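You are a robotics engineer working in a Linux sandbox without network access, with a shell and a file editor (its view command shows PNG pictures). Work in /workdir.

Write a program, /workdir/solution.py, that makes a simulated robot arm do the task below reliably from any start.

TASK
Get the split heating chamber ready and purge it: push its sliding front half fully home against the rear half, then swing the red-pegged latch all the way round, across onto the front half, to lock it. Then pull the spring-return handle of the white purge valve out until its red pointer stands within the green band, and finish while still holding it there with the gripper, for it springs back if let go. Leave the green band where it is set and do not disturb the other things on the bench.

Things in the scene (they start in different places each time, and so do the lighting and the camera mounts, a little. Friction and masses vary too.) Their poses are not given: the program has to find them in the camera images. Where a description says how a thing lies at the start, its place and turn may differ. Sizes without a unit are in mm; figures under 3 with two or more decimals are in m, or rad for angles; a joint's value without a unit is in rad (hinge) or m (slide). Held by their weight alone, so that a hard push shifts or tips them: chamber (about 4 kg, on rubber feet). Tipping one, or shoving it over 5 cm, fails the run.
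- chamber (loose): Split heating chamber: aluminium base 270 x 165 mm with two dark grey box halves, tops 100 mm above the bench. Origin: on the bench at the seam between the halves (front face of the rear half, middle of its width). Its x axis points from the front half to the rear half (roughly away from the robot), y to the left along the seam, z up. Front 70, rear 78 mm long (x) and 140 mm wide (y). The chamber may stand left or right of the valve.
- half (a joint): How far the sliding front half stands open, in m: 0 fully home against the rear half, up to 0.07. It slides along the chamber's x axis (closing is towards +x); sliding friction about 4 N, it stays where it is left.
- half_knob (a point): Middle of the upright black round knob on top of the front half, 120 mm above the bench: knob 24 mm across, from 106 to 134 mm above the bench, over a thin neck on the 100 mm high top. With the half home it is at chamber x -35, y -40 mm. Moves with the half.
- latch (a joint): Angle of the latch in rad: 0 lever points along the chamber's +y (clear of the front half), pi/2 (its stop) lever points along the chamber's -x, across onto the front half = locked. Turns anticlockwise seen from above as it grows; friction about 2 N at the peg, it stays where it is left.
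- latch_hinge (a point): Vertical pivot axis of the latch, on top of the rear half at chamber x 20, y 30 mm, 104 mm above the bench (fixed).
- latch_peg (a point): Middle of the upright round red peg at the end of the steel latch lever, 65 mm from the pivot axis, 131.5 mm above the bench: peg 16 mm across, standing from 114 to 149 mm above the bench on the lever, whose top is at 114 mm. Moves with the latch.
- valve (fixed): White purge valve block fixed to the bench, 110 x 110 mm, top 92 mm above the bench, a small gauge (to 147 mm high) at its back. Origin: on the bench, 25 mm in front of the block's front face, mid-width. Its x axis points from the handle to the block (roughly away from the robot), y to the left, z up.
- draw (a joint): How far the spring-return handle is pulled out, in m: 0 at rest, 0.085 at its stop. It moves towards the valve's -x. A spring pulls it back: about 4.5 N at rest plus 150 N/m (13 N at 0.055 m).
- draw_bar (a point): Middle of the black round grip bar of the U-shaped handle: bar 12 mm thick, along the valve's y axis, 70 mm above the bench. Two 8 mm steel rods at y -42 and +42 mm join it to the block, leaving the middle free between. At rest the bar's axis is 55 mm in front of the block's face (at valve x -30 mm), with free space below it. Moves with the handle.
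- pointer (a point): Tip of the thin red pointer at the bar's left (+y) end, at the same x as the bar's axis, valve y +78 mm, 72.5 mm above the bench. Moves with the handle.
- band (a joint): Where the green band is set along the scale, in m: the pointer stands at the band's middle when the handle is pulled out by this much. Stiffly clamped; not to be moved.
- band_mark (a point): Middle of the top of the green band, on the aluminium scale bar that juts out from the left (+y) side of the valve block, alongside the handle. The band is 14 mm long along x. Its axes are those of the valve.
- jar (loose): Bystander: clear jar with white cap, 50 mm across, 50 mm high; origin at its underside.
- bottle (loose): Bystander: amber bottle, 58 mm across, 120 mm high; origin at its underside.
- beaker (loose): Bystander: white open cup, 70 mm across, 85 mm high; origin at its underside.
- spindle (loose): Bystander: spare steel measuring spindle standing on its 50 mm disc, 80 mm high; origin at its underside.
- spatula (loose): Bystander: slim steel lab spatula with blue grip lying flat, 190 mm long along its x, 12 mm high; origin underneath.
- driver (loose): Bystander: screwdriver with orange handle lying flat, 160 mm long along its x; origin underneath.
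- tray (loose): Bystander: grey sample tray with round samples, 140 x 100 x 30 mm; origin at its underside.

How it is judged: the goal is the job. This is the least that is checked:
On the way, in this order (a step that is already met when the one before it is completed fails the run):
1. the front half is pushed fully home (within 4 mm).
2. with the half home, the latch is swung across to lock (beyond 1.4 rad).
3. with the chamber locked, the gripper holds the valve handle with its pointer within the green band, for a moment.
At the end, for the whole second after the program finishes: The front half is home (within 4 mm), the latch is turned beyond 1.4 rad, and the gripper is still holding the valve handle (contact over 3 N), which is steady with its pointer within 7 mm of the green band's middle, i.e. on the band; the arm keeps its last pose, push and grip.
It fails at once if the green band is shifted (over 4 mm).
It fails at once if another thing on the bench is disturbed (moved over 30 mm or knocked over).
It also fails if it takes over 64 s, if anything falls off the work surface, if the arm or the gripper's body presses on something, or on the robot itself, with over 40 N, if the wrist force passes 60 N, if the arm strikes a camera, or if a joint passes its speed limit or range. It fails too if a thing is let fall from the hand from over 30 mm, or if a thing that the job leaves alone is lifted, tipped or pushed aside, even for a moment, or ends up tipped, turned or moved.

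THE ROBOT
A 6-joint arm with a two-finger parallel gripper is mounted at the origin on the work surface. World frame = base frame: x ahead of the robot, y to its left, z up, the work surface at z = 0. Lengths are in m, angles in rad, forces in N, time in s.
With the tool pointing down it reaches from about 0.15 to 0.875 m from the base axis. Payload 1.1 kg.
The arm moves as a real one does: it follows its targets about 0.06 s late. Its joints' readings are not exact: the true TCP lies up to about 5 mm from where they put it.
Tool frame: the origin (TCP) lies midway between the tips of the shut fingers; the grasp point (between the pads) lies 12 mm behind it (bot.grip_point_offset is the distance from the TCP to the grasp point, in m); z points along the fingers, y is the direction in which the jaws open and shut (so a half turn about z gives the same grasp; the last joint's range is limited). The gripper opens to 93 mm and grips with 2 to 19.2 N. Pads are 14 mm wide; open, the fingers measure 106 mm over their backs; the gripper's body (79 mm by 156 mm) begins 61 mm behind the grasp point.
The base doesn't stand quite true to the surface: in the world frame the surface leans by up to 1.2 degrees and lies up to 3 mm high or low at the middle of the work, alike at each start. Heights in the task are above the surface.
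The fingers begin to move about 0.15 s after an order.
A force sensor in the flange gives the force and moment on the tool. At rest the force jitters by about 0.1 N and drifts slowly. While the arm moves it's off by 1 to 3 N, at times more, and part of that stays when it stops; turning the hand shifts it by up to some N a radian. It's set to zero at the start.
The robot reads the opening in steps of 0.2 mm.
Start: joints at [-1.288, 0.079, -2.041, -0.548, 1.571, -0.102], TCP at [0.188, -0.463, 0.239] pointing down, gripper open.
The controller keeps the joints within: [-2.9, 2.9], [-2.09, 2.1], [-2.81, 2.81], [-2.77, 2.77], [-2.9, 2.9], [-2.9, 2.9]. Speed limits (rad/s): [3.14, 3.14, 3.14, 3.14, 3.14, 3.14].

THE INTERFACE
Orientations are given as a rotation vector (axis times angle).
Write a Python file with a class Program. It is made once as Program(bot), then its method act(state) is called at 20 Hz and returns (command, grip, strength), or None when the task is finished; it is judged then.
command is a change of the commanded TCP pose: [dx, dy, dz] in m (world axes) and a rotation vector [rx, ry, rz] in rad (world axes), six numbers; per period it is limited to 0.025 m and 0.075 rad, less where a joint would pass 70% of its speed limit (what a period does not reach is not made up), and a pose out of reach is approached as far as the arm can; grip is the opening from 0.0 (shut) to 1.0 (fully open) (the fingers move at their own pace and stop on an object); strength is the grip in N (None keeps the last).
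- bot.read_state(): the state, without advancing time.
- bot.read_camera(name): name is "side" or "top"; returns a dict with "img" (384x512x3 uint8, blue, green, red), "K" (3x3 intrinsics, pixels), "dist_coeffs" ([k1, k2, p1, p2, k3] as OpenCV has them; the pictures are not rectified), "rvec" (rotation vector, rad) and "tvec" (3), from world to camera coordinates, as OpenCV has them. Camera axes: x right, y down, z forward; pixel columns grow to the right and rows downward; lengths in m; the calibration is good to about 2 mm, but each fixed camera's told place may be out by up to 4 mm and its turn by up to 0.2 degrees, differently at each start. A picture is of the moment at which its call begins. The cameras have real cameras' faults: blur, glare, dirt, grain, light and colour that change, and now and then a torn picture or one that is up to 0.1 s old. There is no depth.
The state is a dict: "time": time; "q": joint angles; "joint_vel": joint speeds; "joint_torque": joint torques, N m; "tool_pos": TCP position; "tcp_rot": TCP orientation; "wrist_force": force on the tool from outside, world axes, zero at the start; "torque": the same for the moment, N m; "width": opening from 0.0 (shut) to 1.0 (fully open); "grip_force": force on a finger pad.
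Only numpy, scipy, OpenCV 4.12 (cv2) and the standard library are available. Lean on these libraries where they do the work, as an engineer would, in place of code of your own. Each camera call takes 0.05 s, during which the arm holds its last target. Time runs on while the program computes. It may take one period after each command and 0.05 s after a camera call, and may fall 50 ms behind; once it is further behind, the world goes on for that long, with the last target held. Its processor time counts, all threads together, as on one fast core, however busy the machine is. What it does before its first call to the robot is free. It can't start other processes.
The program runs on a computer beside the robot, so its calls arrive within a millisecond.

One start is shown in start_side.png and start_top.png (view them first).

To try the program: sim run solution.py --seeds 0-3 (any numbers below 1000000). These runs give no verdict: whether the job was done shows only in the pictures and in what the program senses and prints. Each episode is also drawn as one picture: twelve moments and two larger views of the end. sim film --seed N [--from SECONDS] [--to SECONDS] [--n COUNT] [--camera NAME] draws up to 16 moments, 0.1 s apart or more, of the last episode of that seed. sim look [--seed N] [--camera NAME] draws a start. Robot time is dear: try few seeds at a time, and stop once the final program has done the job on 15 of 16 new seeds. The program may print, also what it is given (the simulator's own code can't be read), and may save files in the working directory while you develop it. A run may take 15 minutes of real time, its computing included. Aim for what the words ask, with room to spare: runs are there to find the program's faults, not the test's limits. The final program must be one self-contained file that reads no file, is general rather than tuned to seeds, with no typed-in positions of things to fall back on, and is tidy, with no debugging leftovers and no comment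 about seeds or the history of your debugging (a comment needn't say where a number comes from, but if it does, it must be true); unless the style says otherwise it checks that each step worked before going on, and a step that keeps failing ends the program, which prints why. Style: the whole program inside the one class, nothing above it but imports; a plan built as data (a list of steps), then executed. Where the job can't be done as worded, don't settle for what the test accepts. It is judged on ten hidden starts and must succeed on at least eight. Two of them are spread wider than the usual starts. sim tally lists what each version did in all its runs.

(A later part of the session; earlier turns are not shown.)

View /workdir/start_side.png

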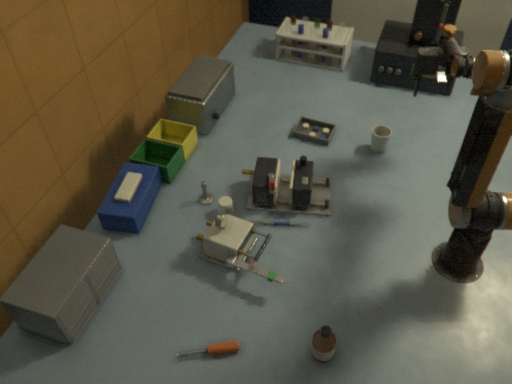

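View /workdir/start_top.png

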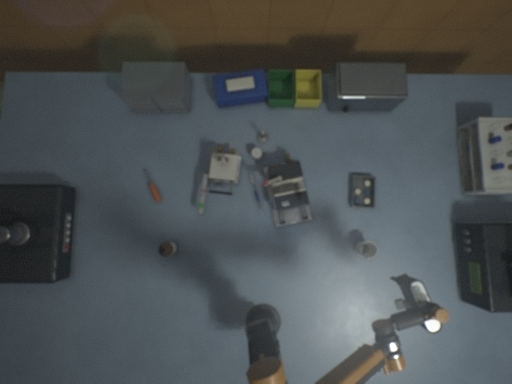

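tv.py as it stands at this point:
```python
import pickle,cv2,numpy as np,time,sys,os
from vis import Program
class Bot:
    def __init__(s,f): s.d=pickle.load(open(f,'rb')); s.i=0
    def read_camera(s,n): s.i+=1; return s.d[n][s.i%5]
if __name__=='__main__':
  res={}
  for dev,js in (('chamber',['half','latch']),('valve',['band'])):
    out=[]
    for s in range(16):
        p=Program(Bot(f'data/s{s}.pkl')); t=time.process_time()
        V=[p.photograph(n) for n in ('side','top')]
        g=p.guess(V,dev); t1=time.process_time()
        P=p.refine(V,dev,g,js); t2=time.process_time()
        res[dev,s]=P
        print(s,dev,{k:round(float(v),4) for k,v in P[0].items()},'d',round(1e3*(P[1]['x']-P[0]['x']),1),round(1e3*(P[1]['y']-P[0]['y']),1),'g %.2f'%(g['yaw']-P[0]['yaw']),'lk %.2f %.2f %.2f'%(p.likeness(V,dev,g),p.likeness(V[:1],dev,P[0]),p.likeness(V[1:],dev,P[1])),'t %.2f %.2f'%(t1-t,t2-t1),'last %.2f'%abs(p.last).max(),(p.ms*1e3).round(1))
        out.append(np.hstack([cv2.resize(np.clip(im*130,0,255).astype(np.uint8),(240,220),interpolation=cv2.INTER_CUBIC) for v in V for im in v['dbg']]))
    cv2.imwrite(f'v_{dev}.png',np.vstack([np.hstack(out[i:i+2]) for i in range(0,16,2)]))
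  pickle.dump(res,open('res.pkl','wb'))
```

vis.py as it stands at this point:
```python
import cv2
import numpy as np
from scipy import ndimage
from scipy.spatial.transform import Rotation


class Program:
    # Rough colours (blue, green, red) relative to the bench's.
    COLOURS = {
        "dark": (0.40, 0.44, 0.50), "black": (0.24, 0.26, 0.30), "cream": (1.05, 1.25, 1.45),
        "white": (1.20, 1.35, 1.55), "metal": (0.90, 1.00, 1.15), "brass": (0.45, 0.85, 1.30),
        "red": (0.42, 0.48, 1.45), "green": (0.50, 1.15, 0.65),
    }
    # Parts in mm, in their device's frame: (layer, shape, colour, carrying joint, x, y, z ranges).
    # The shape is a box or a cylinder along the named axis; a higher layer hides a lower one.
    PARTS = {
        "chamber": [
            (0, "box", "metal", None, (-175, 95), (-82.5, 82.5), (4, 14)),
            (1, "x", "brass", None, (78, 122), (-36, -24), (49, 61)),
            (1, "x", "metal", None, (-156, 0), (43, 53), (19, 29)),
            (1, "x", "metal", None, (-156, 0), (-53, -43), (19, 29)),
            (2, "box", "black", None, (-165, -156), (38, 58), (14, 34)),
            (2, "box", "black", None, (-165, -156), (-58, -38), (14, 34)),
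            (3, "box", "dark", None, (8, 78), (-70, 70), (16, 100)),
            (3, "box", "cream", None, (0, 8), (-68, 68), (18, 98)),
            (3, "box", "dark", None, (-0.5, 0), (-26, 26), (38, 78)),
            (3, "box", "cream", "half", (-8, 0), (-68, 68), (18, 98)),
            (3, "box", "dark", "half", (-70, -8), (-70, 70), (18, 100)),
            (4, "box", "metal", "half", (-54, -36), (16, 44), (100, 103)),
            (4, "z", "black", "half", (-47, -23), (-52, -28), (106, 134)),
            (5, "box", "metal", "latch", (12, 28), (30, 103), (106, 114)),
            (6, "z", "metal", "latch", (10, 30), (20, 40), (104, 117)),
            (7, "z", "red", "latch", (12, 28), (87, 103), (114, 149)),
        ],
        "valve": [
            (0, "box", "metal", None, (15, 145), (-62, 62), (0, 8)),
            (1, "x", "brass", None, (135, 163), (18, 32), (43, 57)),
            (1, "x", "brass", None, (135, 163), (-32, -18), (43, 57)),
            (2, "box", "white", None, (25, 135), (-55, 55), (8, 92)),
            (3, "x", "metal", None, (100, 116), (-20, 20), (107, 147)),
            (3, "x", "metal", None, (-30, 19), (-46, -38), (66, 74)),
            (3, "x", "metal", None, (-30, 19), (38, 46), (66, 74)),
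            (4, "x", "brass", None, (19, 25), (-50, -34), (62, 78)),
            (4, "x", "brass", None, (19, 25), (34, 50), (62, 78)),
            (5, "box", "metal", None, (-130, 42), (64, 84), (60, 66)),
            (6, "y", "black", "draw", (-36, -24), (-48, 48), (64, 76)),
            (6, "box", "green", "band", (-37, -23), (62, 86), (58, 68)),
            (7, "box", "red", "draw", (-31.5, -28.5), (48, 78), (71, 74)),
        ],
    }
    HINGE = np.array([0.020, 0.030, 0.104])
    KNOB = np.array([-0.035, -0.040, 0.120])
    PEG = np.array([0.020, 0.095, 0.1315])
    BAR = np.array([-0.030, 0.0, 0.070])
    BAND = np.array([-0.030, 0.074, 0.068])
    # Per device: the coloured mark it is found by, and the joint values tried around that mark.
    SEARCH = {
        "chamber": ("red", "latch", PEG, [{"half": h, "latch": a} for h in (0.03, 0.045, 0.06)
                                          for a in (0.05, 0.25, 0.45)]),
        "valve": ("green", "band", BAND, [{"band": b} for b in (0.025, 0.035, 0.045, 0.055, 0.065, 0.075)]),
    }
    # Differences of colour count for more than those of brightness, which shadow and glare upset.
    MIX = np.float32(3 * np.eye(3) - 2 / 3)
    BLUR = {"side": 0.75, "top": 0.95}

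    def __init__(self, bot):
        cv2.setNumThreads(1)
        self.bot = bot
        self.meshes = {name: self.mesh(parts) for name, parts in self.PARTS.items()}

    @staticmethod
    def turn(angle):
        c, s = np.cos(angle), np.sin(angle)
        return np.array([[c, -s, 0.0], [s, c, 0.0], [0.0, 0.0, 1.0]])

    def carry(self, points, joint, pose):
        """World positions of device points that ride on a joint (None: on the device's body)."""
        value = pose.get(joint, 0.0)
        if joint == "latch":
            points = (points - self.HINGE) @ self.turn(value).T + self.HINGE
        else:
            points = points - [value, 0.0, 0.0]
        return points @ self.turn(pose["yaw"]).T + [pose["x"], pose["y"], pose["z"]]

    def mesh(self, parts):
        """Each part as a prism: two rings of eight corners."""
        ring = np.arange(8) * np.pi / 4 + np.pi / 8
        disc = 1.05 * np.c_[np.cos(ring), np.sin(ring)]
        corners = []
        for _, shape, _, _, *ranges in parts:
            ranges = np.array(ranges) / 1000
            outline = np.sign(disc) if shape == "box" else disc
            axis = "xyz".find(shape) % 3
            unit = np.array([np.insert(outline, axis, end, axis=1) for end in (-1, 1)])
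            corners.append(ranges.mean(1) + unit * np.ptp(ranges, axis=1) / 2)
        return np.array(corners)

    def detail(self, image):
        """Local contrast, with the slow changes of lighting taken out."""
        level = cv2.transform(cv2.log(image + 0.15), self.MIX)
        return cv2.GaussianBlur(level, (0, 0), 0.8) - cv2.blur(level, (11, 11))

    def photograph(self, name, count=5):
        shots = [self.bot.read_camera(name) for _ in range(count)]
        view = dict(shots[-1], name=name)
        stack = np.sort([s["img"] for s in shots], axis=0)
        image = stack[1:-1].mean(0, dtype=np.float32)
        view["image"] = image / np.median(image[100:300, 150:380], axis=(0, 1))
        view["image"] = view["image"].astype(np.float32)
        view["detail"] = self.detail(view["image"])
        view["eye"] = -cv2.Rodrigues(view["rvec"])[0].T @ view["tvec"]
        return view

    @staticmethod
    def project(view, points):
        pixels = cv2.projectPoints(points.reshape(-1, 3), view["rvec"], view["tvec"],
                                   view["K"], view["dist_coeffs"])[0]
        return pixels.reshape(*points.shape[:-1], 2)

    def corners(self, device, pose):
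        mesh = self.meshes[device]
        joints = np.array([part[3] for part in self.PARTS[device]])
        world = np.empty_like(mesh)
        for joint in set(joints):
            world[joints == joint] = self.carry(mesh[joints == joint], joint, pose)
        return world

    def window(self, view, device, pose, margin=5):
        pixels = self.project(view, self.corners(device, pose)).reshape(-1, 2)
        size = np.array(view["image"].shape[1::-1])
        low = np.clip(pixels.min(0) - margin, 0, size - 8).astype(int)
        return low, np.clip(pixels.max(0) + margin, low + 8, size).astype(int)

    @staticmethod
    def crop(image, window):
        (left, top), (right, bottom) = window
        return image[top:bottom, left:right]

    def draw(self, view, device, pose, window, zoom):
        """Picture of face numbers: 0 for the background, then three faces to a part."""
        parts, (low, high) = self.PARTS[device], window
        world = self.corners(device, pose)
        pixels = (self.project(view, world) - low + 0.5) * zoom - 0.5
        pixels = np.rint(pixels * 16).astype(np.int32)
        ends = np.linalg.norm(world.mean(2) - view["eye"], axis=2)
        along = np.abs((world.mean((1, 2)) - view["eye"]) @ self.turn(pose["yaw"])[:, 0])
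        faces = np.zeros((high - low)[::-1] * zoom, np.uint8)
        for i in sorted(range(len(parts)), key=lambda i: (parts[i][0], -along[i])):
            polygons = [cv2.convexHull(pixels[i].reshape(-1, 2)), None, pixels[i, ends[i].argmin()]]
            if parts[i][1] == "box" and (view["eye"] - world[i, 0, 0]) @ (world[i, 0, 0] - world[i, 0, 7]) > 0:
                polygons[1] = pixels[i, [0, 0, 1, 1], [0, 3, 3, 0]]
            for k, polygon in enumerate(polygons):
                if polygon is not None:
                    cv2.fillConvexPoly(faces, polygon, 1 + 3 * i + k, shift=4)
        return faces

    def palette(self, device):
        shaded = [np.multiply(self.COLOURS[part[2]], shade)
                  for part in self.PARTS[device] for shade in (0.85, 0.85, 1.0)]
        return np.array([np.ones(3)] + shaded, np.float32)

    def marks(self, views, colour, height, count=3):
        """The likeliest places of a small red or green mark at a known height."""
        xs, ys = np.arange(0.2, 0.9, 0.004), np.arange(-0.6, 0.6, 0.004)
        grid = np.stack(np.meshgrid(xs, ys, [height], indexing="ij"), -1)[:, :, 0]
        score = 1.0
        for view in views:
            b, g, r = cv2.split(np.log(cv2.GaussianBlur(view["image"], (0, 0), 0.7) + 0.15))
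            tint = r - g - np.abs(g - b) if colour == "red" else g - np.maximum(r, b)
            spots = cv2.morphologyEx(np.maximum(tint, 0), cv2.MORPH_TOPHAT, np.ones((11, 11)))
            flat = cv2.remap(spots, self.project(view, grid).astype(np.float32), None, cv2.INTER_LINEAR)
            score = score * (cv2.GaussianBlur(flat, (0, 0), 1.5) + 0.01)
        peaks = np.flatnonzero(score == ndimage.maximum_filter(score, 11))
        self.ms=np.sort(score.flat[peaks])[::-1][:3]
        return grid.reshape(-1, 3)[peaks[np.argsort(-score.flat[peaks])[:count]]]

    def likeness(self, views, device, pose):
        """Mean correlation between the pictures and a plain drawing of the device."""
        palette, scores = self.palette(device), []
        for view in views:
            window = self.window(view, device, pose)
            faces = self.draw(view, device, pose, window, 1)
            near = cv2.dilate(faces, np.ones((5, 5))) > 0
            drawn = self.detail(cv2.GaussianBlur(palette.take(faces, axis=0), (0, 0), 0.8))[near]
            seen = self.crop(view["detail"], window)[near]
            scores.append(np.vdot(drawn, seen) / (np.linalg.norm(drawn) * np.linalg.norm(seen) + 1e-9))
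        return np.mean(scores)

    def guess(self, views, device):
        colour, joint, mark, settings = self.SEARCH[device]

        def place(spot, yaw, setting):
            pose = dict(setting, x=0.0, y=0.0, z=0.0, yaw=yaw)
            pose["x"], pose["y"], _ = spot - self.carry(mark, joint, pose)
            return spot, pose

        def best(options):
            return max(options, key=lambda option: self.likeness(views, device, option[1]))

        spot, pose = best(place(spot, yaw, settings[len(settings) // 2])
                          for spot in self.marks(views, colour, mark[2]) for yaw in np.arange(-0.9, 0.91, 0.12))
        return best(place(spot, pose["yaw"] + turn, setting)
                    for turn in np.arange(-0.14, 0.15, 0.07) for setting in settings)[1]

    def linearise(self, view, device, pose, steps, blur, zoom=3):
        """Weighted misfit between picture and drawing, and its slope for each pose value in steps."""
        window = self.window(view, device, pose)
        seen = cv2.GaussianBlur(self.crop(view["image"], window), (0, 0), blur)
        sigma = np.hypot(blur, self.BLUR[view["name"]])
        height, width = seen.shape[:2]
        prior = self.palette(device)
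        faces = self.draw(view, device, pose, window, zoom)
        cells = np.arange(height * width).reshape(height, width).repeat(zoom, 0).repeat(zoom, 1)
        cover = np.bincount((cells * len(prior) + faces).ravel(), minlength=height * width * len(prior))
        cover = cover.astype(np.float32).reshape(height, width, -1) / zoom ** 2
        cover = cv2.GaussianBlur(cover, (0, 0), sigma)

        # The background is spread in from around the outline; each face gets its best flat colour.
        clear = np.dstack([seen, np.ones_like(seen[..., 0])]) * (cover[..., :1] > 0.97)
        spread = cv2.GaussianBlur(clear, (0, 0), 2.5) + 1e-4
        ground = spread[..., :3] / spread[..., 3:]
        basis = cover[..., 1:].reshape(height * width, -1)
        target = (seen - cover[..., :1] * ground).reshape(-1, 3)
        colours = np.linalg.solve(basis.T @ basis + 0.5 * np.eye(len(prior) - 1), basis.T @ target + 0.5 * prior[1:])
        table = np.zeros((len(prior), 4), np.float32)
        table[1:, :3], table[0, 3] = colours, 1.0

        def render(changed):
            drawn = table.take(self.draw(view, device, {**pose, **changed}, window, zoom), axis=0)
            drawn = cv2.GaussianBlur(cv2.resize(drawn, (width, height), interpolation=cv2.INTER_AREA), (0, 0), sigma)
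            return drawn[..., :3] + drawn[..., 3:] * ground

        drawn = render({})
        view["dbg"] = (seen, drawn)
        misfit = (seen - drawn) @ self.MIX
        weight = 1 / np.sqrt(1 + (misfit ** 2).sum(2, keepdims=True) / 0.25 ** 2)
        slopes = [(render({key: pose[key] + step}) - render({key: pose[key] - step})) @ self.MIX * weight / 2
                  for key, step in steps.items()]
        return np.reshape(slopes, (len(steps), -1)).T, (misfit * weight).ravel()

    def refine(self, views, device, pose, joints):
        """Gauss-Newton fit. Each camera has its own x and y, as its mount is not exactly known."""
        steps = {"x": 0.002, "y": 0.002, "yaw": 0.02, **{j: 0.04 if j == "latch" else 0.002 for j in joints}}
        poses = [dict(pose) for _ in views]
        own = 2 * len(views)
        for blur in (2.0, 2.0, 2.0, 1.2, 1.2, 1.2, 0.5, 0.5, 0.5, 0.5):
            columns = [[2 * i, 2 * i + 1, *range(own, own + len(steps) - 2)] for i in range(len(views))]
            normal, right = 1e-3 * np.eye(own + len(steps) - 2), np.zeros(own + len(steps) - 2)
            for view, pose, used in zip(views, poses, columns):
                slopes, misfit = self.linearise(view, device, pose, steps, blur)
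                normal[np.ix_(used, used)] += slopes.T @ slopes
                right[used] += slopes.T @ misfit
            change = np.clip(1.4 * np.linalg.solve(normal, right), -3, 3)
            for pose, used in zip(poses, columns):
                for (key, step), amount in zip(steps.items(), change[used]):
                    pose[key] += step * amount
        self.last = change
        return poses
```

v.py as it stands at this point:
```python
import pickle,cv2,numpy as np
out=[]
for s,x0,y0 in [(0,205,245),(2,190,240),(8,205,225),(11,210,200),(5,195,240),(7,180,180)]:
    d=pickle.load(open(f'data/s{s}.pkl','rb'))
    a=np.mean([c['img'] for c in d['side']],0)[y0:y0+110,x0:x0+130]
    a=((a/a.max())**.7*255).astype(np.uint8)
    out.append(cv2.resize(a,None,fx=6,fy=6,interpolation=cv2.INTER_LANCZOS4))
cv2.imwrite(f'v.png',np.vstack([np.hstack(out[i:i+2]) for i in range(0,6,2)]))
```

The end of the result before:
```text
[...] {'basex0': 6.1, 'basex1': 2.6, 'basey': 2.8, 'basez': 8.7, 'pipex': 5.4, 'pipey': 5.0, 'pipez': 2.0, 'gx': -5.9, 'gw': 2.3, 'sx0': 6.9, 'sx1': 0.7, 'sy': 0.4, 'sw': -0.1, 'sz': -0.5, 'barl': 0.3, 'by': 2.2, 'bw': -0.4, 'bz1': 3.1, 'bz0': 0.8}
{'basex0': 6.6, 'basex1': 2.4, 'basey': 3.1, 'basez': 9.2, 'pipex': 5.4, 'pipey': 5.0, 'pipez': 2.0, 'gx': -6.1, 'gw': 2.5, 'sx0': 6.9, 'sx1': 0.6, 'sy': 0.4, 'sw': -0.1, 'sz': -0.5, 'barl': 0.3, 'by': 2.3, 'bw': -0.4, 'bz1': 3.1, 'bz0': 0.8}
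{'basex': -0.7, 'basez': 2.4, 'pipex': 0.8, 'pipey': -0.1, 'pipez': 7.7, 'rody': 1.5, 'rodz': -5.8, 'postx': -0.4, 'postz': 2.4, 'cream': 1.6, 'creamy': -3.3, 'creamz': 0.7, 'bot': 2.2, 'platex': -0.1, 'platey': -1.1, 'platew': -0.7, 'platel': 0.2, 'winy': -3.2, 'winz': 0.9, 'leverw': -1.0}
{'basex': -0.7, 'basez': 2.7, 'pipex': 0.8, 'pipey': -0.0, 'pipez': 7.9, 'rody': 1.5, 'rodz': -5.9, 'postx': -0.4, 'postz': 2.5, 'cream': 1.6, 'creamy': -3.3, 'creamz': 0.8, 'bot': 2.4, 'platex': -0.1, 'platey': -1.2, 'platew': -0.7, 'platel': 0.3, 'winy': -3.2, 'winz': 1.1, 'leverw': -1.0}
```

```bash
cd /workdir; cat > solution.py <<'E'
import cv2
import numpy as np
from scipy.spatial.transform import Rotation


class Program:
    """Shuts and latches the heating chamber, then holds the purge valve's pointer on its green band.

    Both devices are found by fitting a drawn model to the two cameras' pictures. Touch takes out
    what error is left, and the side camera checks the result of each step.
    """

    class StepFailed(Exception):
        """A step did not do what it should; the message says why."""

    PERIOD = 0.05
    ATTEMPTS = 3
    FULL_OPENING = 0.093
    FULL_GRIP = 19.2
    TRAVEL_HEIGHT = 0.20
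    UP = np.array([0.0, 0.0, 1.0])

    # Points in their device's frame, in m, with its joints at zero.
    HINGE = np.array([0.020, 0.030, 0.104])
    PEG = np.array([0.020, 0.095, 0.1315])
    KNOB = np.array([-0.035, -0.040, 0.120])
    LID = np.array([-0.038, -0.002, 0.100])
    BAR = np.array([-0.030, 0.0, 0.070])
    BAND = np.array([-0.030, 0.076, 0.071])
    BLOCK = np.array([0.050, 0.0, 0.092])

    # Parts in mm, in their device's frame: (layer, shape, colour, carrying joint, x, y, z ranges).
    # The shape is a box, or a cylinder along the named axis; a higher layer hides a lower one.
    PARTS = {
        "chamber": [
            (0, "box", "metal", None, (-175, 95), (-82.5, 82.5), (6, 16)),
            (1, "x", "brass", None, (78, 123), (-36, -24), (57, 69)),
            (1, "x", "metal", None, (-156, 0), (45, 55), (15, 25)),
            (1, "x", "metal", None, (-156, 0), (-55, -45), (15, 25)),
            (2, "box", "black", None, (-165, -156), (40, 60), (16, 36)),
            (2, "box", "black", None, (-165, -156), (-60, -40), (16, 36)),
            (3, "box", "dark", None, (10, 78), (-70, 70), (18, 100)),
            (3, "box", "cream", None, (0, 10), (-65, 65), (20, 99)),
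            (3, "box", "dark", None, (-0.5, 0), (-23, 23), (39, 79)),
            (3, "box", "cream", "half", (-10, 0), (-65, 65), (20, 99)),
            (3, "box", "dark", "half", (-70, -10), (-70, 70), (20, 100)),
            (4, "box", "metal", "half", (-53, -37), (15, 43), (100, 103)),
            (4, "z", "black", "half", (-47, -23), (-52, -28), (106, 134)),
            (5, "box", "metal", "latch", (13, 27), (30, 103), (106, 114)),
            (6, "z", "metal", "latch", (10, 30), (20, 40), (104, 117)),
            (7, "z", "red", "latch", (12, 28), (87, 103), (114, 149)),
        ],
        "valve": [
            (0, "box", "metal", None, (20, 147), (-65, 65), (0, 14)),
            (1, "x", "brass", None, (135, 168), (23, 37), (45, 59)),
            (1, "x", "brass", None, (135, 168), (-37, -23), (45, 59)),
            (2, "box", "white", None, (25, 135), (-55, 55), (14, 92)),
            (3, "x", "metal", None, (92, 112), (-20, 20), (107, 147)),
            (3, "x", "metal", "draw", (-30, 19), (-46, -38), (66, 74)),
            (3, "x", "metal", "draw", (-30, 19), (38, 46), (66, 74)),
            (4, "x", "brass", None, (19, 25), (-50, -34), (62, 78)),
            (4, "x", "brass", None, (19, 25), (34, 50), (62, 78)),
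            (5, "box", "metal", None, (-123, 42), (64, 85), (60, 66)),
            (6, "y", "black", "draw", (-36, -24), (-48, 48), (64, 76)),
            (6, "box", "green", "band", (-37, -23), (64, 88), (59, 71)),
            (7, "box", "red", "draw", (-31.5, -28.5), (48, 78), (71, 74)),
        ],
    }
    # Rough colours (blue, green, red) relative to the bench's.
    COLOURS = {
        "dark": (0.40, 0.44, 0.50), "black": (0.24, 0.26, 0.30), "cream": (1.05, 1.25, 1.45),
        "white": (1.20, 1.35, 1.55), "metal": (0.90, 1.00, 1.15), "brass": (0.45, 0.85, 1.30),
        "red": (0.42, 0.48, 1.45), "green": (0.50, 1.15, 0.65),
    }
    # Per device: the mark it is found by (colour, carrying joint, point), and joint values to try.
    SEARCH = {
        "chamber": ("red", "latch", PEG, {"half": np.arange(0.0, 0.071, 0.005), "latch": np.arange(0.0, 1.6, 0.1)}),
        "valve": ("green", "band", BAND, {"band": np.arange(0.015, 0.086, 0.005)}),
    }
    # Differences of colour count for more than those of brightness, which shadow and glare upset.
    MIX = np.float32(3 * np.eye(3) - 2 / 3)
    LENS_BLUR = {"side": 0.75, "top": 0.95}

    def __init__(self, bot):
        cv2.setNumThreads(1)
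        self.bot = bot
        self.meshes = {device: self.mesh(parts) for device, parts in self.PARTS.items()}
        self.poses = {}       # where each device is, in the arm's own measure
        self.side_poses = {}  # where the side camera sees it
        self.opening, self.strength = self.FULL_OPENING, self.FULL_GRIP
        self.state = None
        self.force_zero = np.zeros(3)
        self.plan = [
            ("find the chamber and the valve", self.survey),
            ("feel for the chamber", self.feel_chamber),
            ("push the front half home", self.close_half),
            ("swing the latch across", self.lock_latch),
            ("feel for the valve", self.feel_valve),
            ("pull the handle to the band", self.pull_handle),
        ]
        self.running = self.execute()

    def act(self, state):
        self.state = state
        command = next(self.running, None)
        if command is None:
            return None
        return command, self.opening / self.FULL_OPENING, self.strength

    def execute(self):
        for name, step in self.plan:
            for attempt in range(1, self.ATTEMPTS + 1):
                try:
                    yield from step()
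                    break
                except self.StepFailed as reason:
                    print(f"Try {attempt} to {name} failed: {reason}.")
                    yield from self.withdraw()
            else:
                print(f"Stopping: could not {name}.")
                return
        print("The chamber is shut and locked, and the pointer is held on the green band.")

    def require(self, condition, reason):
        if not condition:
            raise self.StepFailed(reason)

    # ---------------------------------------------------------------- steps

    def survey(self):
        views = [self.photograph("side"), self.photograph("top")]
        for device, (*_, joints) in self.SEARCH.items():
            poses = self.refine(views, device, self.guess(views, device), joints)
            likeness = np.mean([self.likeness(view, device, pose) for view, pose in zip(views, poses)])
            self.require(likeness > 0.3, f"nothing in the pictures looks like the {device}")
            self.side_poses[device] = poses[0]
            self.poses[device] = {key: np.mean([pose[key] for pose in poses]) for key in poses[0]}
        yield from self.wait(0.05)

    def feel_chamber(self):
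        """Touch the front half's top for its height, and pinch the knob for its place sideways."""
        pose = self.poses["chamber"]
        yield from self.feel_height(pose, self.LID, "half", pose["yaw"])
        knob = self.carry(self.KNOB, "half", pose)
        yield from self.take(knob + 0.004 * self.UP, pose["yaw"], 0.024, "knob")
        self.correct(pose, self.position() - knob, self.jaw_axis())
        yield from self.withdraw(knob[2] + 0.028)

    def close_half(self):
        pose = self.poses["chamber"]
        ahead, left, _ = self.turn(pose["yaw"]).T
        knob = self.carry(self.KNOB, "half", pose)
        yield from self.take(knob + 0.004 * self.UP, pose["yaw"] - np.pi / 2, 0.024, "knob")
        home = self.carry(self.KNOB, None, pose)
        while self.force() @ ahead > -12.0:
            to_go = (home - self.position()) @ ahead
            self.require(to_go > -0.02, "the front half met no stop")
            speed = np.clip(3 * (to_go - 0.008), 0.010, 0.05)
            yield self.command(ahead * speed * self.PERIOD + self.give([left, self.UP]))
        yield from self.relax([ahead])
        shortfall = self.position() - home
        yield from self.withdraw()
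        pose["half"] = self.inspect("chamber", "half")["half"]
        self.require(pose["half"] < 0.003, f"the front half stands {1000 * pose['half']:.0f} mm open")
        self.correct(pose, shortfall, ahead)

    def lock_latch(self):
        """Carry the peg round its arc, the jaws turning with it, until the latch meets its stop."""
        pose = self.poses["chamber"]
        peg = self.carry(self.PEG, "latch", pose)
        yield from self.take(peg + 0.005 * self.UP, pose["yaw"] + pose["latch"] - np.pi / 2, 0.016, "peg")
        hinge, radius = self.carry(self.HINGE, None, pose), self.PEG[1] - self.HINGE[1]
        speed = 0.0
        while True:
            x, y, _ = (self.position() - hinge) @ self.turn(pose["yaw"])
            angle = np.arctan2(-x, y)
            back, outward, _ = self.turn(pose["yaw"] + angle).T
            if self.force() @ back > 9.0 or angle > np.pi / 2 + 0.12:
                break
            speed = min(speed + 0.1, np.clip(3 * (1.48 - angle), 0.15, 0.7))
            turn = speed * self.PERIOD
            yield self.command(-back * radius * turn + self.give([outward, self.UP]), turn * self.UP)
        yield from self.relax([back, outward])
        yield from self.withdraw()
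        seen = self.inspect("chamber", "latch")
        pose["latch"] = seen["latch"]
        self.require(seen["latch"] > 1.47, f"the latch stands at {seen['latch']:.2f} rad")
        self.require(seen["half"] < 0.003, "the front half has come open")

    def feel_valve(self):
        pose = self.poses["valve"]
        yield from self.feel_height(pose, self.BLOCK, None, pose["yaw"] - np.pi / 2)

    def pull_handle(self):
        pose = self.poses["valve"]
        ahead, left, _ = self.turn(pose["yaw"]).T
        bar = self.carry(self.BAR, None, pose)
        yield from self.take(bar, pose["yaw"] - np.pi / 2, 0.012, "handle")
        yield from self.glide(-ahead * pose["band"], speed=0.04, loose=[left, self.UP])
        yield from self.wait(0.5)

    # ---------------------------------------------------------------- motion

    def position(self):
        return np.array(self.state["tool_pos"])

    def jaw_axis(self):
        return Rotation.from_rotvec(self.state["tcp_rot"]).as_matrix()[:, 1]

    def force(self):
        return self.state["wrist_force"] - self.force_zero

    def width(self):
        return self.state["width"] * self.FULL_OPENING

    @staticmethod
    def command(shift=(0.0, 0.0, 0.0), turn=(0.0, 0.0, 0.0)):
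        return np.r_[shift, turn]

    @staticmethod
    def correct(pose, error, axis):
        """Shift a device's pose by the part of a felt error that lies along a level axis."""
        pose["x"], pose["y"] = [pose["x"], pose["y"]] + (error @ axis) * axis[:2]

    def wait(self, seconds):
        for _ in range(round(seconds / self.PERIOD)):
            yield self.command()

    def tare(self):
        """Zero the force reading while the hand is still and free."""
        readings = []
        for command in self.wait(0.2):
            yield command
            readings.append(self.state["wrist_force"])
        self.force_zero = np.mean(readings[1:], axis=0)

    def give(self, axes, slack=2.5):
        """One period's shift that yields to the force along each axis."""
        axes = np.reshape(axes, (-1, 3))
        force = axes @ self.force()
        return np.clip(0.00006 * (force - np.clip(force, -slack, slack)), -0.001, 0.001) @ axes

    def relax(self, axes, slack=1.5):
        for _ in range(30):
            if np.abs(np.dot(axes, self.force())).max() < slack:
                return
            yield self.command(self.give(axes, slack=0.0))

    def glide(self, shift, turn=(0.0, 0.0, 0.0), speed=0.3, loose=(), limit=30.0):
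        """A smooth relative move that gives way along the loose axes and stops at too great a force."""
        seconds = max(np.linalg.norm(shift) / speed, np.linalg.norm(turn) / 0.9,
                      0.2 + np.linalg.norm(shift) ** 0.5)
        shares = np.diff(-np.cos(np.linspace(0, np.pi, int(seconds / self.PERIOD) + 2))) / 2
        for share in shares:
            self.require(np.linalg.norm(self.force()) < limit, "the hand ran into something")
            yield self.command(share * shift + self.give(loose), share * np.array(turn))

    def move(self, goal, yaw, **options):
        """Bring the TCP to a point, pointing down, with the jaws at right angles to the yaw."""
        attitude = Rotation.from_euler("yz", [np.pi, yaw + np.pi])
        for _ in range(3):
            shift = goal - self.position()
            turn = (attitude * Rotation.from_rotvec(self.state["tcp_rot"]).inv()).as_rotvec()
            if np.linalg.norm(shift) < 0.002 and np.linalg.norm(turn) < 0.02:
                return
            yield from self.glide(shift, turn, **options)
            yield from self.wait(0.2)
        self.require(np.linalg.norm(goal - self.position()) < 0.005, "the arm did not reach its goal")

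    def feel_height(self, pose, spot, joint, yaw):
        """Touch a flat top with the shut fingers and correct the device's height."""
        spot = self.carry(spot, joint, pose)
        self.opening = 0.0
        yield from self.move(np.r_[spot[:2], self.TRAVEL_HEIGHT - 0.01], yaw)
        yield from self.move(spot + 0.014 * self.UP, yaw, speed=0.12)
        yield from self.tare()
        while self.force()[2] < 4.0:
            self.require(self.position()[2] > spot[2] - 0.016, "there was no top to touch")
            yield self.command(-0.015 * self.PERIOD * self.UP)
        pose["z"] += self.position()[2] - spot[2]
        yield from self.glide(0.052 * self.UP, speed=0.15, limit=50.0)
        yield from self.wait(0.1)

    def take(self, point, yaw, thickness, name):
        """Come down over a thing and close on it, letting it centre the hand between the jaws."""
        goal = point - self.bot.grip_point_offset * self.UP
        self.opening = thickness + 0.032
        yield from self.move(np.r_[goal[:2], max(self.position()[2], goal[2] + 0.03)], yaw)
        while self.width() < self.opening - 0.004:
            yield self.command()
        yield from self.tare()
        yield from self.move(goal, yaw, speed=0.08, limit=12.0)
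        yield from self.tare()
        self.opening, self.strength = 0.0, 6.0
        for _ in range(50):
            yield self.command(self.give([self.jaw_axis()], slack=0.5))
            if self.width() < thickness + 0.001:
                break
        self.strength = self.FULL_GRIP
        yield from self.wait(0.3)
        yield from self.relax([self.jaw_axis()])
        self.require(abs(self.width() - thickness) < 0.004 and self.state["grip_force"] > 5.0,
                     f"the jaws did not close on the {name}")

    def withdraw(self, height=TRAVEL_HEIGHT):
        """Let go and rise."""
        self.opening = min(self.width() + 0.024, self.FULL_OPENING)
        yield from self.wait(0.5)
        yield from self.glide(max(height - self.position()[2], 0.0) * self.UP, speed=0.15, limit=np.inf)
        yield from self.wait(0.15)

    # ---------------------------------------------------------------- device models

    @staticmethod
    def turn(angle):
        return cv2.Rodrigues(np.array([0.0, 0.0, angle]))[0]

    def carry(self, points, joint, pose):
        """World positions of device points that ride on a joint (None: on the device's body)."""
        value = pose.get(joint, 0.0)
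        if joint == "latch":
            points = (points - self.HINGE) @ self.turn(value).T + self.HINGE
        else:
            points = points - [value, 0.0, 0.0]
        return points @ self.turn(pose["yaw"]).T + [pose["x"], pose["y"], pose["z"]]

    @staticmethod
    def mesh(parts):
        """Each part as a prism: two rings of eight corners."""
        ring = np.arange(8) * np.pi / 4 + np.pi / 8
        disc = 1.05 * np.c_[np.cos(ring), np.sin(ring)]
        corners = []
        for _, shape, _, _, *ranges in parts:
            ranges = np.array(ranges) / 1000
            outline, axis = (np.sign(disc), 2) if shape == "box" else (disc, "xyz".index(shape))
            unit = np.array([np.insert(outline, axis, end, axis=1) for end in (-1, 1)])
            corners.append(ranges.mean(1) + unit * np.ptp(ranges, axis=1) / 2)
        return np.array(corners)

    def corners(self, device, pose):
        mesh = self.meshes[device]
        joints = np.array([part[3] for part in self.PARTS[device]])
        world = np.empty_like(mesh)
        for joint in set(joints):
            world[joints == joint] = self.carry(mesh[joints == joint], joint, pose)
        return world

    def draw(self, view, device, pose, window, zoom):
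        """Picture of face numbers: 0 for the background, then three faces to a part."""
        parts, (low, high) = self.PARTS[device], window
        world = self.corners(device, pose)
        pixels = np.rint(16 * ((self.project(view, world) - low + 0.5) * zoom - 0.5)).astype(np.int32)
        near_end = np.linalg.norm(world.mean(2) - view["eye"], axis=2).argmin(1)
        depth = np.abs((world.mean((1, 2)) - view["eye"]) @ self.turn(pose["yaw"])[:, 0])
        left_seen = np.sum((view["eye"] - world[:, 0, 0]) * (world[:, 0, 0] - world[:, 0, 7]), axis=1) > 0
        faces = np.zeros((high - low)[::-1] * zoom, np.uint8)
        for i in np.lexsort((-depth, [part[0] for part in parts])).tolist():
            cv2.fillConvexPoly(faces, cv2.convexHull(pixels[i].reshape(-1, 2)), 3 * i + 1, shift=4)
            if parts[i][1] == "box" and left_seen[i]:
                cv2.fillConvexPoly(faces, pixels[i, [0, 0, 1, 1], [0, 3, 3, 0]], 3 * i + 2, shift=4)
            cv2.fillConvexPoly(faces, pixels[i, near_end[i]], 3 * i + 3, shift=4)
        return faces

    def palette(self, device):
        """The expected colour for each face number."""
        colours = np.array([self.COLOURS[part[2]] for part in self.PARTS[device]])
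        shaded = colours[:, None] * np.array([0.85, 0.85, 1.0])[:, None]
        return np.float32(np.vstack([np.ones(3), *shaded]))

    # ---------------------------------------------------------------- vision

    def photograph(self, name):
        """Trimmed mean of several pictures, against grain and tearing, scaled to the bench's colour."""
        shots = [self.bot.read_camera(name) for _ in range(5)]
        image = np.sort([shot["img"] for shot in shots], axis=0)[1:-1].mean(0)
        view = dict(shots[-1], name=name)
        view["image"] = np.float32(image / np.median(image[100:300, 150:380], axis=(0, 1)))
        view["detail"] = self.detail(view["image"])
        view["eye"] = -cv2.Rodrigues(view["rvec"])[0].T @ view["tvec"]
        return view

    def detail(self, image):
        """Local contrast, with the slow changes of lighting taken out."""
        level = cv2.transform(cv2.log(image + 0.15), self.MIX)
        return cv2.GaussianBlur(level, (0, 0), 0.8) - cv2.blur(level, (11, 11))

    @staticmethod
    def project(view, points):
        pixels = cv2.projectPoints(points.reshape(-1, 3), view["rvec"], view["tvec"],
                                   view["K"], view["dist_coeffs"])[0]
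        return pixels.reshape(*points.shape[:-1], 2)

    def window(self, view, device, pose, margin=5):
        pixels = self.project(view, self.corners(device, pose)).reshape(-1, 2)
        size = np.array(view["image"].shape[1::-1])
        low = np.clip(pixels.min(0) - margin, 0, size - 8).astype(int)
        return low, np.clip(pixels.max(0) + margin, low + 8, size).astype(int)

    @staticmethod
    def crop(image, window):
        (left, top), (right, bottom) = window
        return image[top:bottom, left:right]

    def find_mark(self, views, colour, height):
        """The place within reach, at a known height, where all cameras show a small red or green spot."""
        xs, ys = np.arange(0.2, 0.9, 0.004), np.arange(-0.6, 0.6, 0.004)
        grid = np.stack(np.meshgrid(xs, ys, [height], indexing="ij"), -1)[:, :, 0]
        score = 1.0
        for view in views:
            b, g, r = cv2.split(np.log(cv2.GaussianBlur(view["image"], (0, 0), 0.7) + 0.15))
            tint = r - g - np.abs(g - b) if colour == "red" else g - np.maximum(r, b)
            spots = cv2.morphologyEx(np.maximum(tint, 0), cv2.MORPH_TOPHAT, np.ones((11, 11)))
            flat = cv2.remap(spots, np.float32(self.project(view, grid)), None, cv2.INTER_LINEAR)
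            score = score * (cv2.GaussianBlur(flat, (0, 0), 1.5) + 0.01)
        return grid.reshape(-1, 3)[score.argmax()]

    def likeness(self, view, device, pose):
        """Correlation between a picture and a plain drawing of the device."""
        window = self.window(view, device, pose)
        faces = self.draw(view, device, pose, window, 1)
        near = cv2.dilate(faces, np.ones((5, 5))) > 0
        drawn = self.detail(cv2.GaussianBlur(self.palette(device).take(faces, axis=0), (0, 0), 0.8))[near]
        seen = self.crop(view["detail"], window)[near]
        return np.vdot(drawn, seen) / (np.linalg.norm(drawn) * np.linalg.norm(seen) + 1e-9)

    def guess(self, views, device):
        """A rough pose: pin the device by its mark, and try turns and joint values about that."""
        colour, carrier, mark, joints = self.SEARCH[device]
        spot = self.find_mark(views, colour, mark[2])

        def pin(pose):
            x, y, _ = spot - self.carry(mark, carrier, dict(pose, x=0.0, y=0.0, z=0.0))
            return dict(pose, x=x, y=y, z=0.0)

        def best(poses):
            return max(map(pin, poses), key=lambda pose: sum(self.likeness(view, device, pose) for view in views))

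        slide = next(iter(joints))
        pose = best({"latch": 0.15, "yaw": yaw, slide: value}
                    for yaw in np.arange(-0.9, 0.91, 0.09) for value in joints[slide][2::2])
        for joint, values in joints.items():
            pose = best({**pose, joint: value} for value in values)
        return best(dict(pose, yaw=pose["yaw"] + turn) for turn in np.arange(-0.09, 0.1, 0.03))

    def linearise(self, view, device, pose, steps, blur, zoom=3):
        """Weighted misfit between picture and drawing, and its slope for each pose value in steps."""
        window = self.window(view, device, pose)
        seen = cv2.GaussianBlur(self.crop(view["image"], window), (0, 0), blur)
        sigma = np.hypot(blur, self.LENS_BLUR[view["name"]])
        height, width = seen.shape[:2]
        prior = self.palette(device)
        faces = self.draw(view, device, pose, window, zoom)
        cells = np.arange(height * width).reshape(height, width).repeat(zoom, 0).repeat(zoom, 1)
        cover = np.bincount((cells * len(prior) + faces).ravel(), minlength=height * width * len(prior))
        cover = cv2.GaussianBlur(np.float32(cover).reshape(height, width, -1) / zoom ** 2, (0, 0), sigma)

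        # The background is spread in from around the outline; each face gets its best flat colour.
        clear = np.dstack([seen, np.ones_like(seen[..., 0])]) * (cover[..., :1] > 0.97)
        spread = cv2.GaussianBlur(clear, (0, 0), 2.5) + 1e-4
        ground = spread[..., :3] / spread[..., 3:]
        basis = cover[..., 1:].reshape(height * width, -1)
        target = (seen - cover[..., :1] * ground).reshape(-1, 3)
        table = np.zeros((len(prior), 4), np.float32)
        table[0, 3] = 1.0
        table[1:, :3] = np.linalg.solve(basis.T @ basis + 0.5 * np.eye(len(prior) - 1),
                                        basis.T @ target + 0.5 * prior[1:])

        def render(changed):
            drawn = table.take(self.draw(view, device, {**pose, **changed}, window, zoom), axis=0)
            drawn = cv2.GaussianBlur(cv2.resize(drawn, (width, height), interpolation=cv2.INTER_AREA), (0, 0), sigma)
            return cv2.transform(drawn[..., :3] + drawn[..., 3:] * ground, self.MIX)

        misfit = cv2.transform(seen, self.MIX) - render({})
        weight = 1 / np.sqrt(1 + (misfit ** 2).sum(2, keepdims=True) / 0.25 ** 2)
        slopes = [(render({key: pose[key] + step}) - render({key: pose[key] - step})) * weight / 2
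                  for key, step in steps.items()]
        return np.reshape(slopes, (len(steps), -1)).T, (misfit * weight).ravel()

    def refine(self, views, device, start, joints, blurs=(2.0, 2.0, 2.0, 1.2, 1.2, 1.2, 0.5, 0.5, 0.5, 0.5, 0.5)):
        """Gauss-Newton fit, one pose to a view: they differ in x and y, as the cameras' mounts are inexact."""
        steps = {"x": 0.002, "y": 0.002, "yaw": 0.02, **{j: 0.04 if j == "latch" else 0.002 for j in joints}}
        poses = [dict(start) for _ in views]
        count = 2 * len(views) + len(steps) - 2
        columns = [[2 * i, 2 * i + 1, *range(2 * len(views), count)] for i in range(len(views))]
        for blur in blurs:
            normal, right = 1e-3 * np.eye(count), np.zeros(count)
            for view, pose, used in zip(views, poses, columns):
                slopes, misfit = self.linearise(view, device, pose, steps, blur)
                normal[np.ix_(used, used)] += slopes.T @ slopes
                right[used] += slopes.T @ misfit
            change = np.clip(1.4 * np.linalg.solve(normal, right), -3, 3)
            for pose, used in zip(poses, columns):
                for (key, step), amount in zip(steps.items(), change[used]):
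                    pose[key] += step * amount
        return poses

    def inspect(self, device, moved):
        """The device's pose in the side camera after one of its joints has been moved."""
        view, joints = self.photograph("side"), self.SEARCH[device][3]
        start = max(({**self.side_poses[device], moved: value} for value in joints[moved]),
                    key=lambda pose: self.likeness(view, device, pose))
        self.side_poses[device], = self.refine([view], device, start, joints, blurs=(1.2, 1.2, 0.5, 0.5, 0.5))
        return self.side_poses[device]
E
cat > wrap.txt <<'E'


import pickle as _pk
_Base=Program
class Program(_Base):
    def __init__(s,bot):
        s.log=[]; s.shots=[]; s.tag=None; s.name=''
        class B:
            grip_point_offset=bot.grip_point_offset
            def read_camera(_,n):
                c=bot.read_camera(n); s.shots.append((s.name,n,c))
                if s.tag is None: s.tag=int(abs(c['tvec'][0])*1e7)
                return c
        super().__init__(B())
        def w(n,f):
            def g():
                s.name=f.__name__
                yield from f()
                print('%5.1f'%s.state['time'],s.name,{d[0]:{k:round(float(v),4) for k,v in p.items()} for d,p in s.poses.items() if s.name=='survey' or (d=='valve')==(s.name in('feel_valve','pull_handle'))})
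            return n,g
        s.plan=[w(*p) for p in s.plan]
    def inspect(s,*a):
        r=super().inspect(*a); print('      seen',{k:round(float(v),4) for k,v in r.items()}); return r
    def correct(s,pose,e,ax):
        print('      correct %.1f'%(1e3*e@ax)); super().correct(pose,e,ax)
    def act(s,st):
        r=super().act(st)
        g=s.running; nm=[]
        while g is not None and getattr(g,'gi_frame',None): nm.append(g.gi_code.co_name); g=g.gi_yieldfrom
        s.log.append((st,r,s.force_zero,'/'.join(nm[2:])))
        if r is None:
            s.name='end'
            for i in range(5): s.bot.read_camera('side')
            _pk.dump((s.log,s.shots,s.poses,s.side_poses),open('/workdir/data/run_%d.pkl'%s.tag,'wb')); print('tag',s.tag,'t',st['time'])
        return r
E
cat > go.sh <<'E'
cd /workdir; cat solution.py wrap.txt > dev.py
for s in "$@"; do sim run dev.py --seeds $s-$s | tee data/out$s.txt; f=$(ls -t data/run_*.pkl 2>/dev/null| head -1); [ -n "$f" ] && mv $f data/r$s.pkl; done
E
cat > tv2.py <<'E'
import numpy as np,time,pickle
from tv import Bot
from solution import Program
for s in range(16):
    p=Program(Bot(f'data/s{s}.pkl')); t=time.process_time(); list(p.survey())
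    print(s,'%.1f'%(time.process_time()-t),{d[0]:{k:round(float(v),4) for k,v in q.items() if k!='z'} for d,q in p.poses.items()})
E
OMP_NUM_THREADS=1 OPENBLAS_NUM_THREADS=1 python3 tv2.py; python3 -c "import matplotlib; print('mpl')"
```

```text
0 2.9 {'c': {'latch': 0.2528, 'yaw': -0.1149, 'half': 0.0598, 'x': 0.5026, 'y': 0.2881}, 'v': {'latch': 0.15, 'yaw': 0.1214, 'band': 0.0269, 'x': 0.5236, 'y': -0.0717}}
1 2.6 {'c': {'latch': 0.2592, 'yaw': 0.4752, 'half': 0.0295, 'x': 0.465, 'y': -0.1071}, 'v': {'latch': 0.15, 'yaw': -0.0401, 'band': 0.0458, 'x': 0.6327, 'y': 0.1457}}
2 2.6 {'c': {'latch': 0.1367, 'yaw': 0.2319, 'half': 0.0503, 'x': 0.54, 'y': 0.2919}, 'v': {'latch': 0.15, 'yaw': -0.2182, 'band': 0.0326, 'x': 0.4793, 'y': -0.2855}}
3 2.6 {'c': {'latch': 0.039, 'yaw': -0.2523, 'half': 0.0314, 'x': 0.507, 'y': -0.2131}, 'v': {'latch': 0.15, 'yaw': -0.1665, 'band': 0.0468, 'x': 0.5862, 'y': 0.1234}}
4 2.5 {'c': {'latch': 0.2893, 'yaw': -0.0736, 'half': 0.0459, 'x': 0.6505, 'y': 0.0894}, 'v': {'latch': 0.15, 'yaw': -0.1567, 'band': 0.0437, 'x': 0.5796, 'y': -0.1181}}
5 2.7 {'c': {'latch': 0.1752, 'yaw': 0.2709, 'half': 0.0618, 'x': 0.6162, 'y': -0.2137}, 'v': {'latch': 0.15, 'yaw': -0.2221, 'band': 0.0358, 'x': 0.4715, 'y': 0.3122}}
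6 2.6 {'c': {'latch': -0.0191, 'yaw': -0.1136, 'half': 0.0314, 'x': 0.5512, 'y': 0.0615}, 'v': {'latch': 0.15, 'yaw': -0.0761, 'band': 0.0576, 'x': 0.5465, 'y': -0.1934}}
7 2.6 {'c': {'latch': 0.0261, 'yaw': -0.0705, 'half': 0.0434, 'x': 0.5527, 'y': -0.0761}, 'v': {'latch': 0.15, 'yaw': 0.168, 'band': 0.0377, 'x': 0.5986, 'y': 0.1084}}
8 3.0 {'c': {'latch': 0.0633, 'yaw': 0.3281, 'half': 0.0441, 'x': 0.5525, 'y': 0.2388}, 'v': {'latch': 0.15, 'yaw': -0.0582, 'band': 0.0361, 'x': 0.5777, 'y': -0.2553}}
9 3.7 {'c': {'latch': 0.1534, 'yaw': 0.4781, 'half': 0.0429, 'x': 0.6411, 'y': -0.1003}, 'v': {'latch': 0.15, 'yaw': 0.2187, 'band': 0.0289, 'x': 0.6144, 'y': 0.1292}}
10 4.3 {'c': {'latch': 0.2601, 'yaw': -0.335, 'half': 0.0601, 'x': 0.5396, 'y': 0.257}, 'v': {'latch': 0.15, 'yaw': 0.1813, 'band': 0.0389, 'x': 0.598, 'y': -0.2987}}
11 4.1 {'c': {'latch': 0.1019, 'yaw': -0.4717, 'half': 0.0492, 'x': 0.5568, 'y': 0.1372}, 'v': {'latch': 0.15, 'yaw': -0.1756, 'band': 0.0458, 'x': 0.6605, 'y': -0.1718}}
12 2.8 {'c': {'latch': -0.0462, 'yaw': 0.199, 'half': 0.0575, 'x': 0.5641, 'y': -0.1744}, 'v': {'latch': 0.15, 'yaw': -0.1918, 'band': 0.0483, 'x': 0.4974, 'y': 0.1504}}
13 2.6 {'c': {'latch': 0.0309, 'yaw': 0.2234, 'half': 0.0402, 'x': 0.6433, 'y': 0.1235}, 'v': {'latch': 0.15, 'yaw': 0.2307, 'band': 0.0458, 'x': 0.6384, 'y': -0.1937}}
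14 3.0 {'c': {'latch': 0.2229, 'yaw': 0.3056, 'half': 0.0467, 'x': 0.694, 'y': -0.0954}, 'v': {'latch': 0.15, 'yaw': 0.1112, 'band': 0.0309, 'x': 0.4837, 'y': 0.1168}}
15 3.8 {'c': {'latch': 0.2298, 'yaw': -0.424, 'half': 0.0617, 'x': 0.4724, 'y': 0.2478}, 'v': {'latch': 0.15, 'yaw': -0.0757, 'band': 0.0582, 'x': 0.5517, 'y': -0.0973}}
Traceback (most recent call last):
  File "<string>", line 1, in <module>
    import matplotlib; print('mpl')
    ^^^^^^^^^^^^^^^^^
ModuleNotFoundError: No module named 'matplotlib'
```

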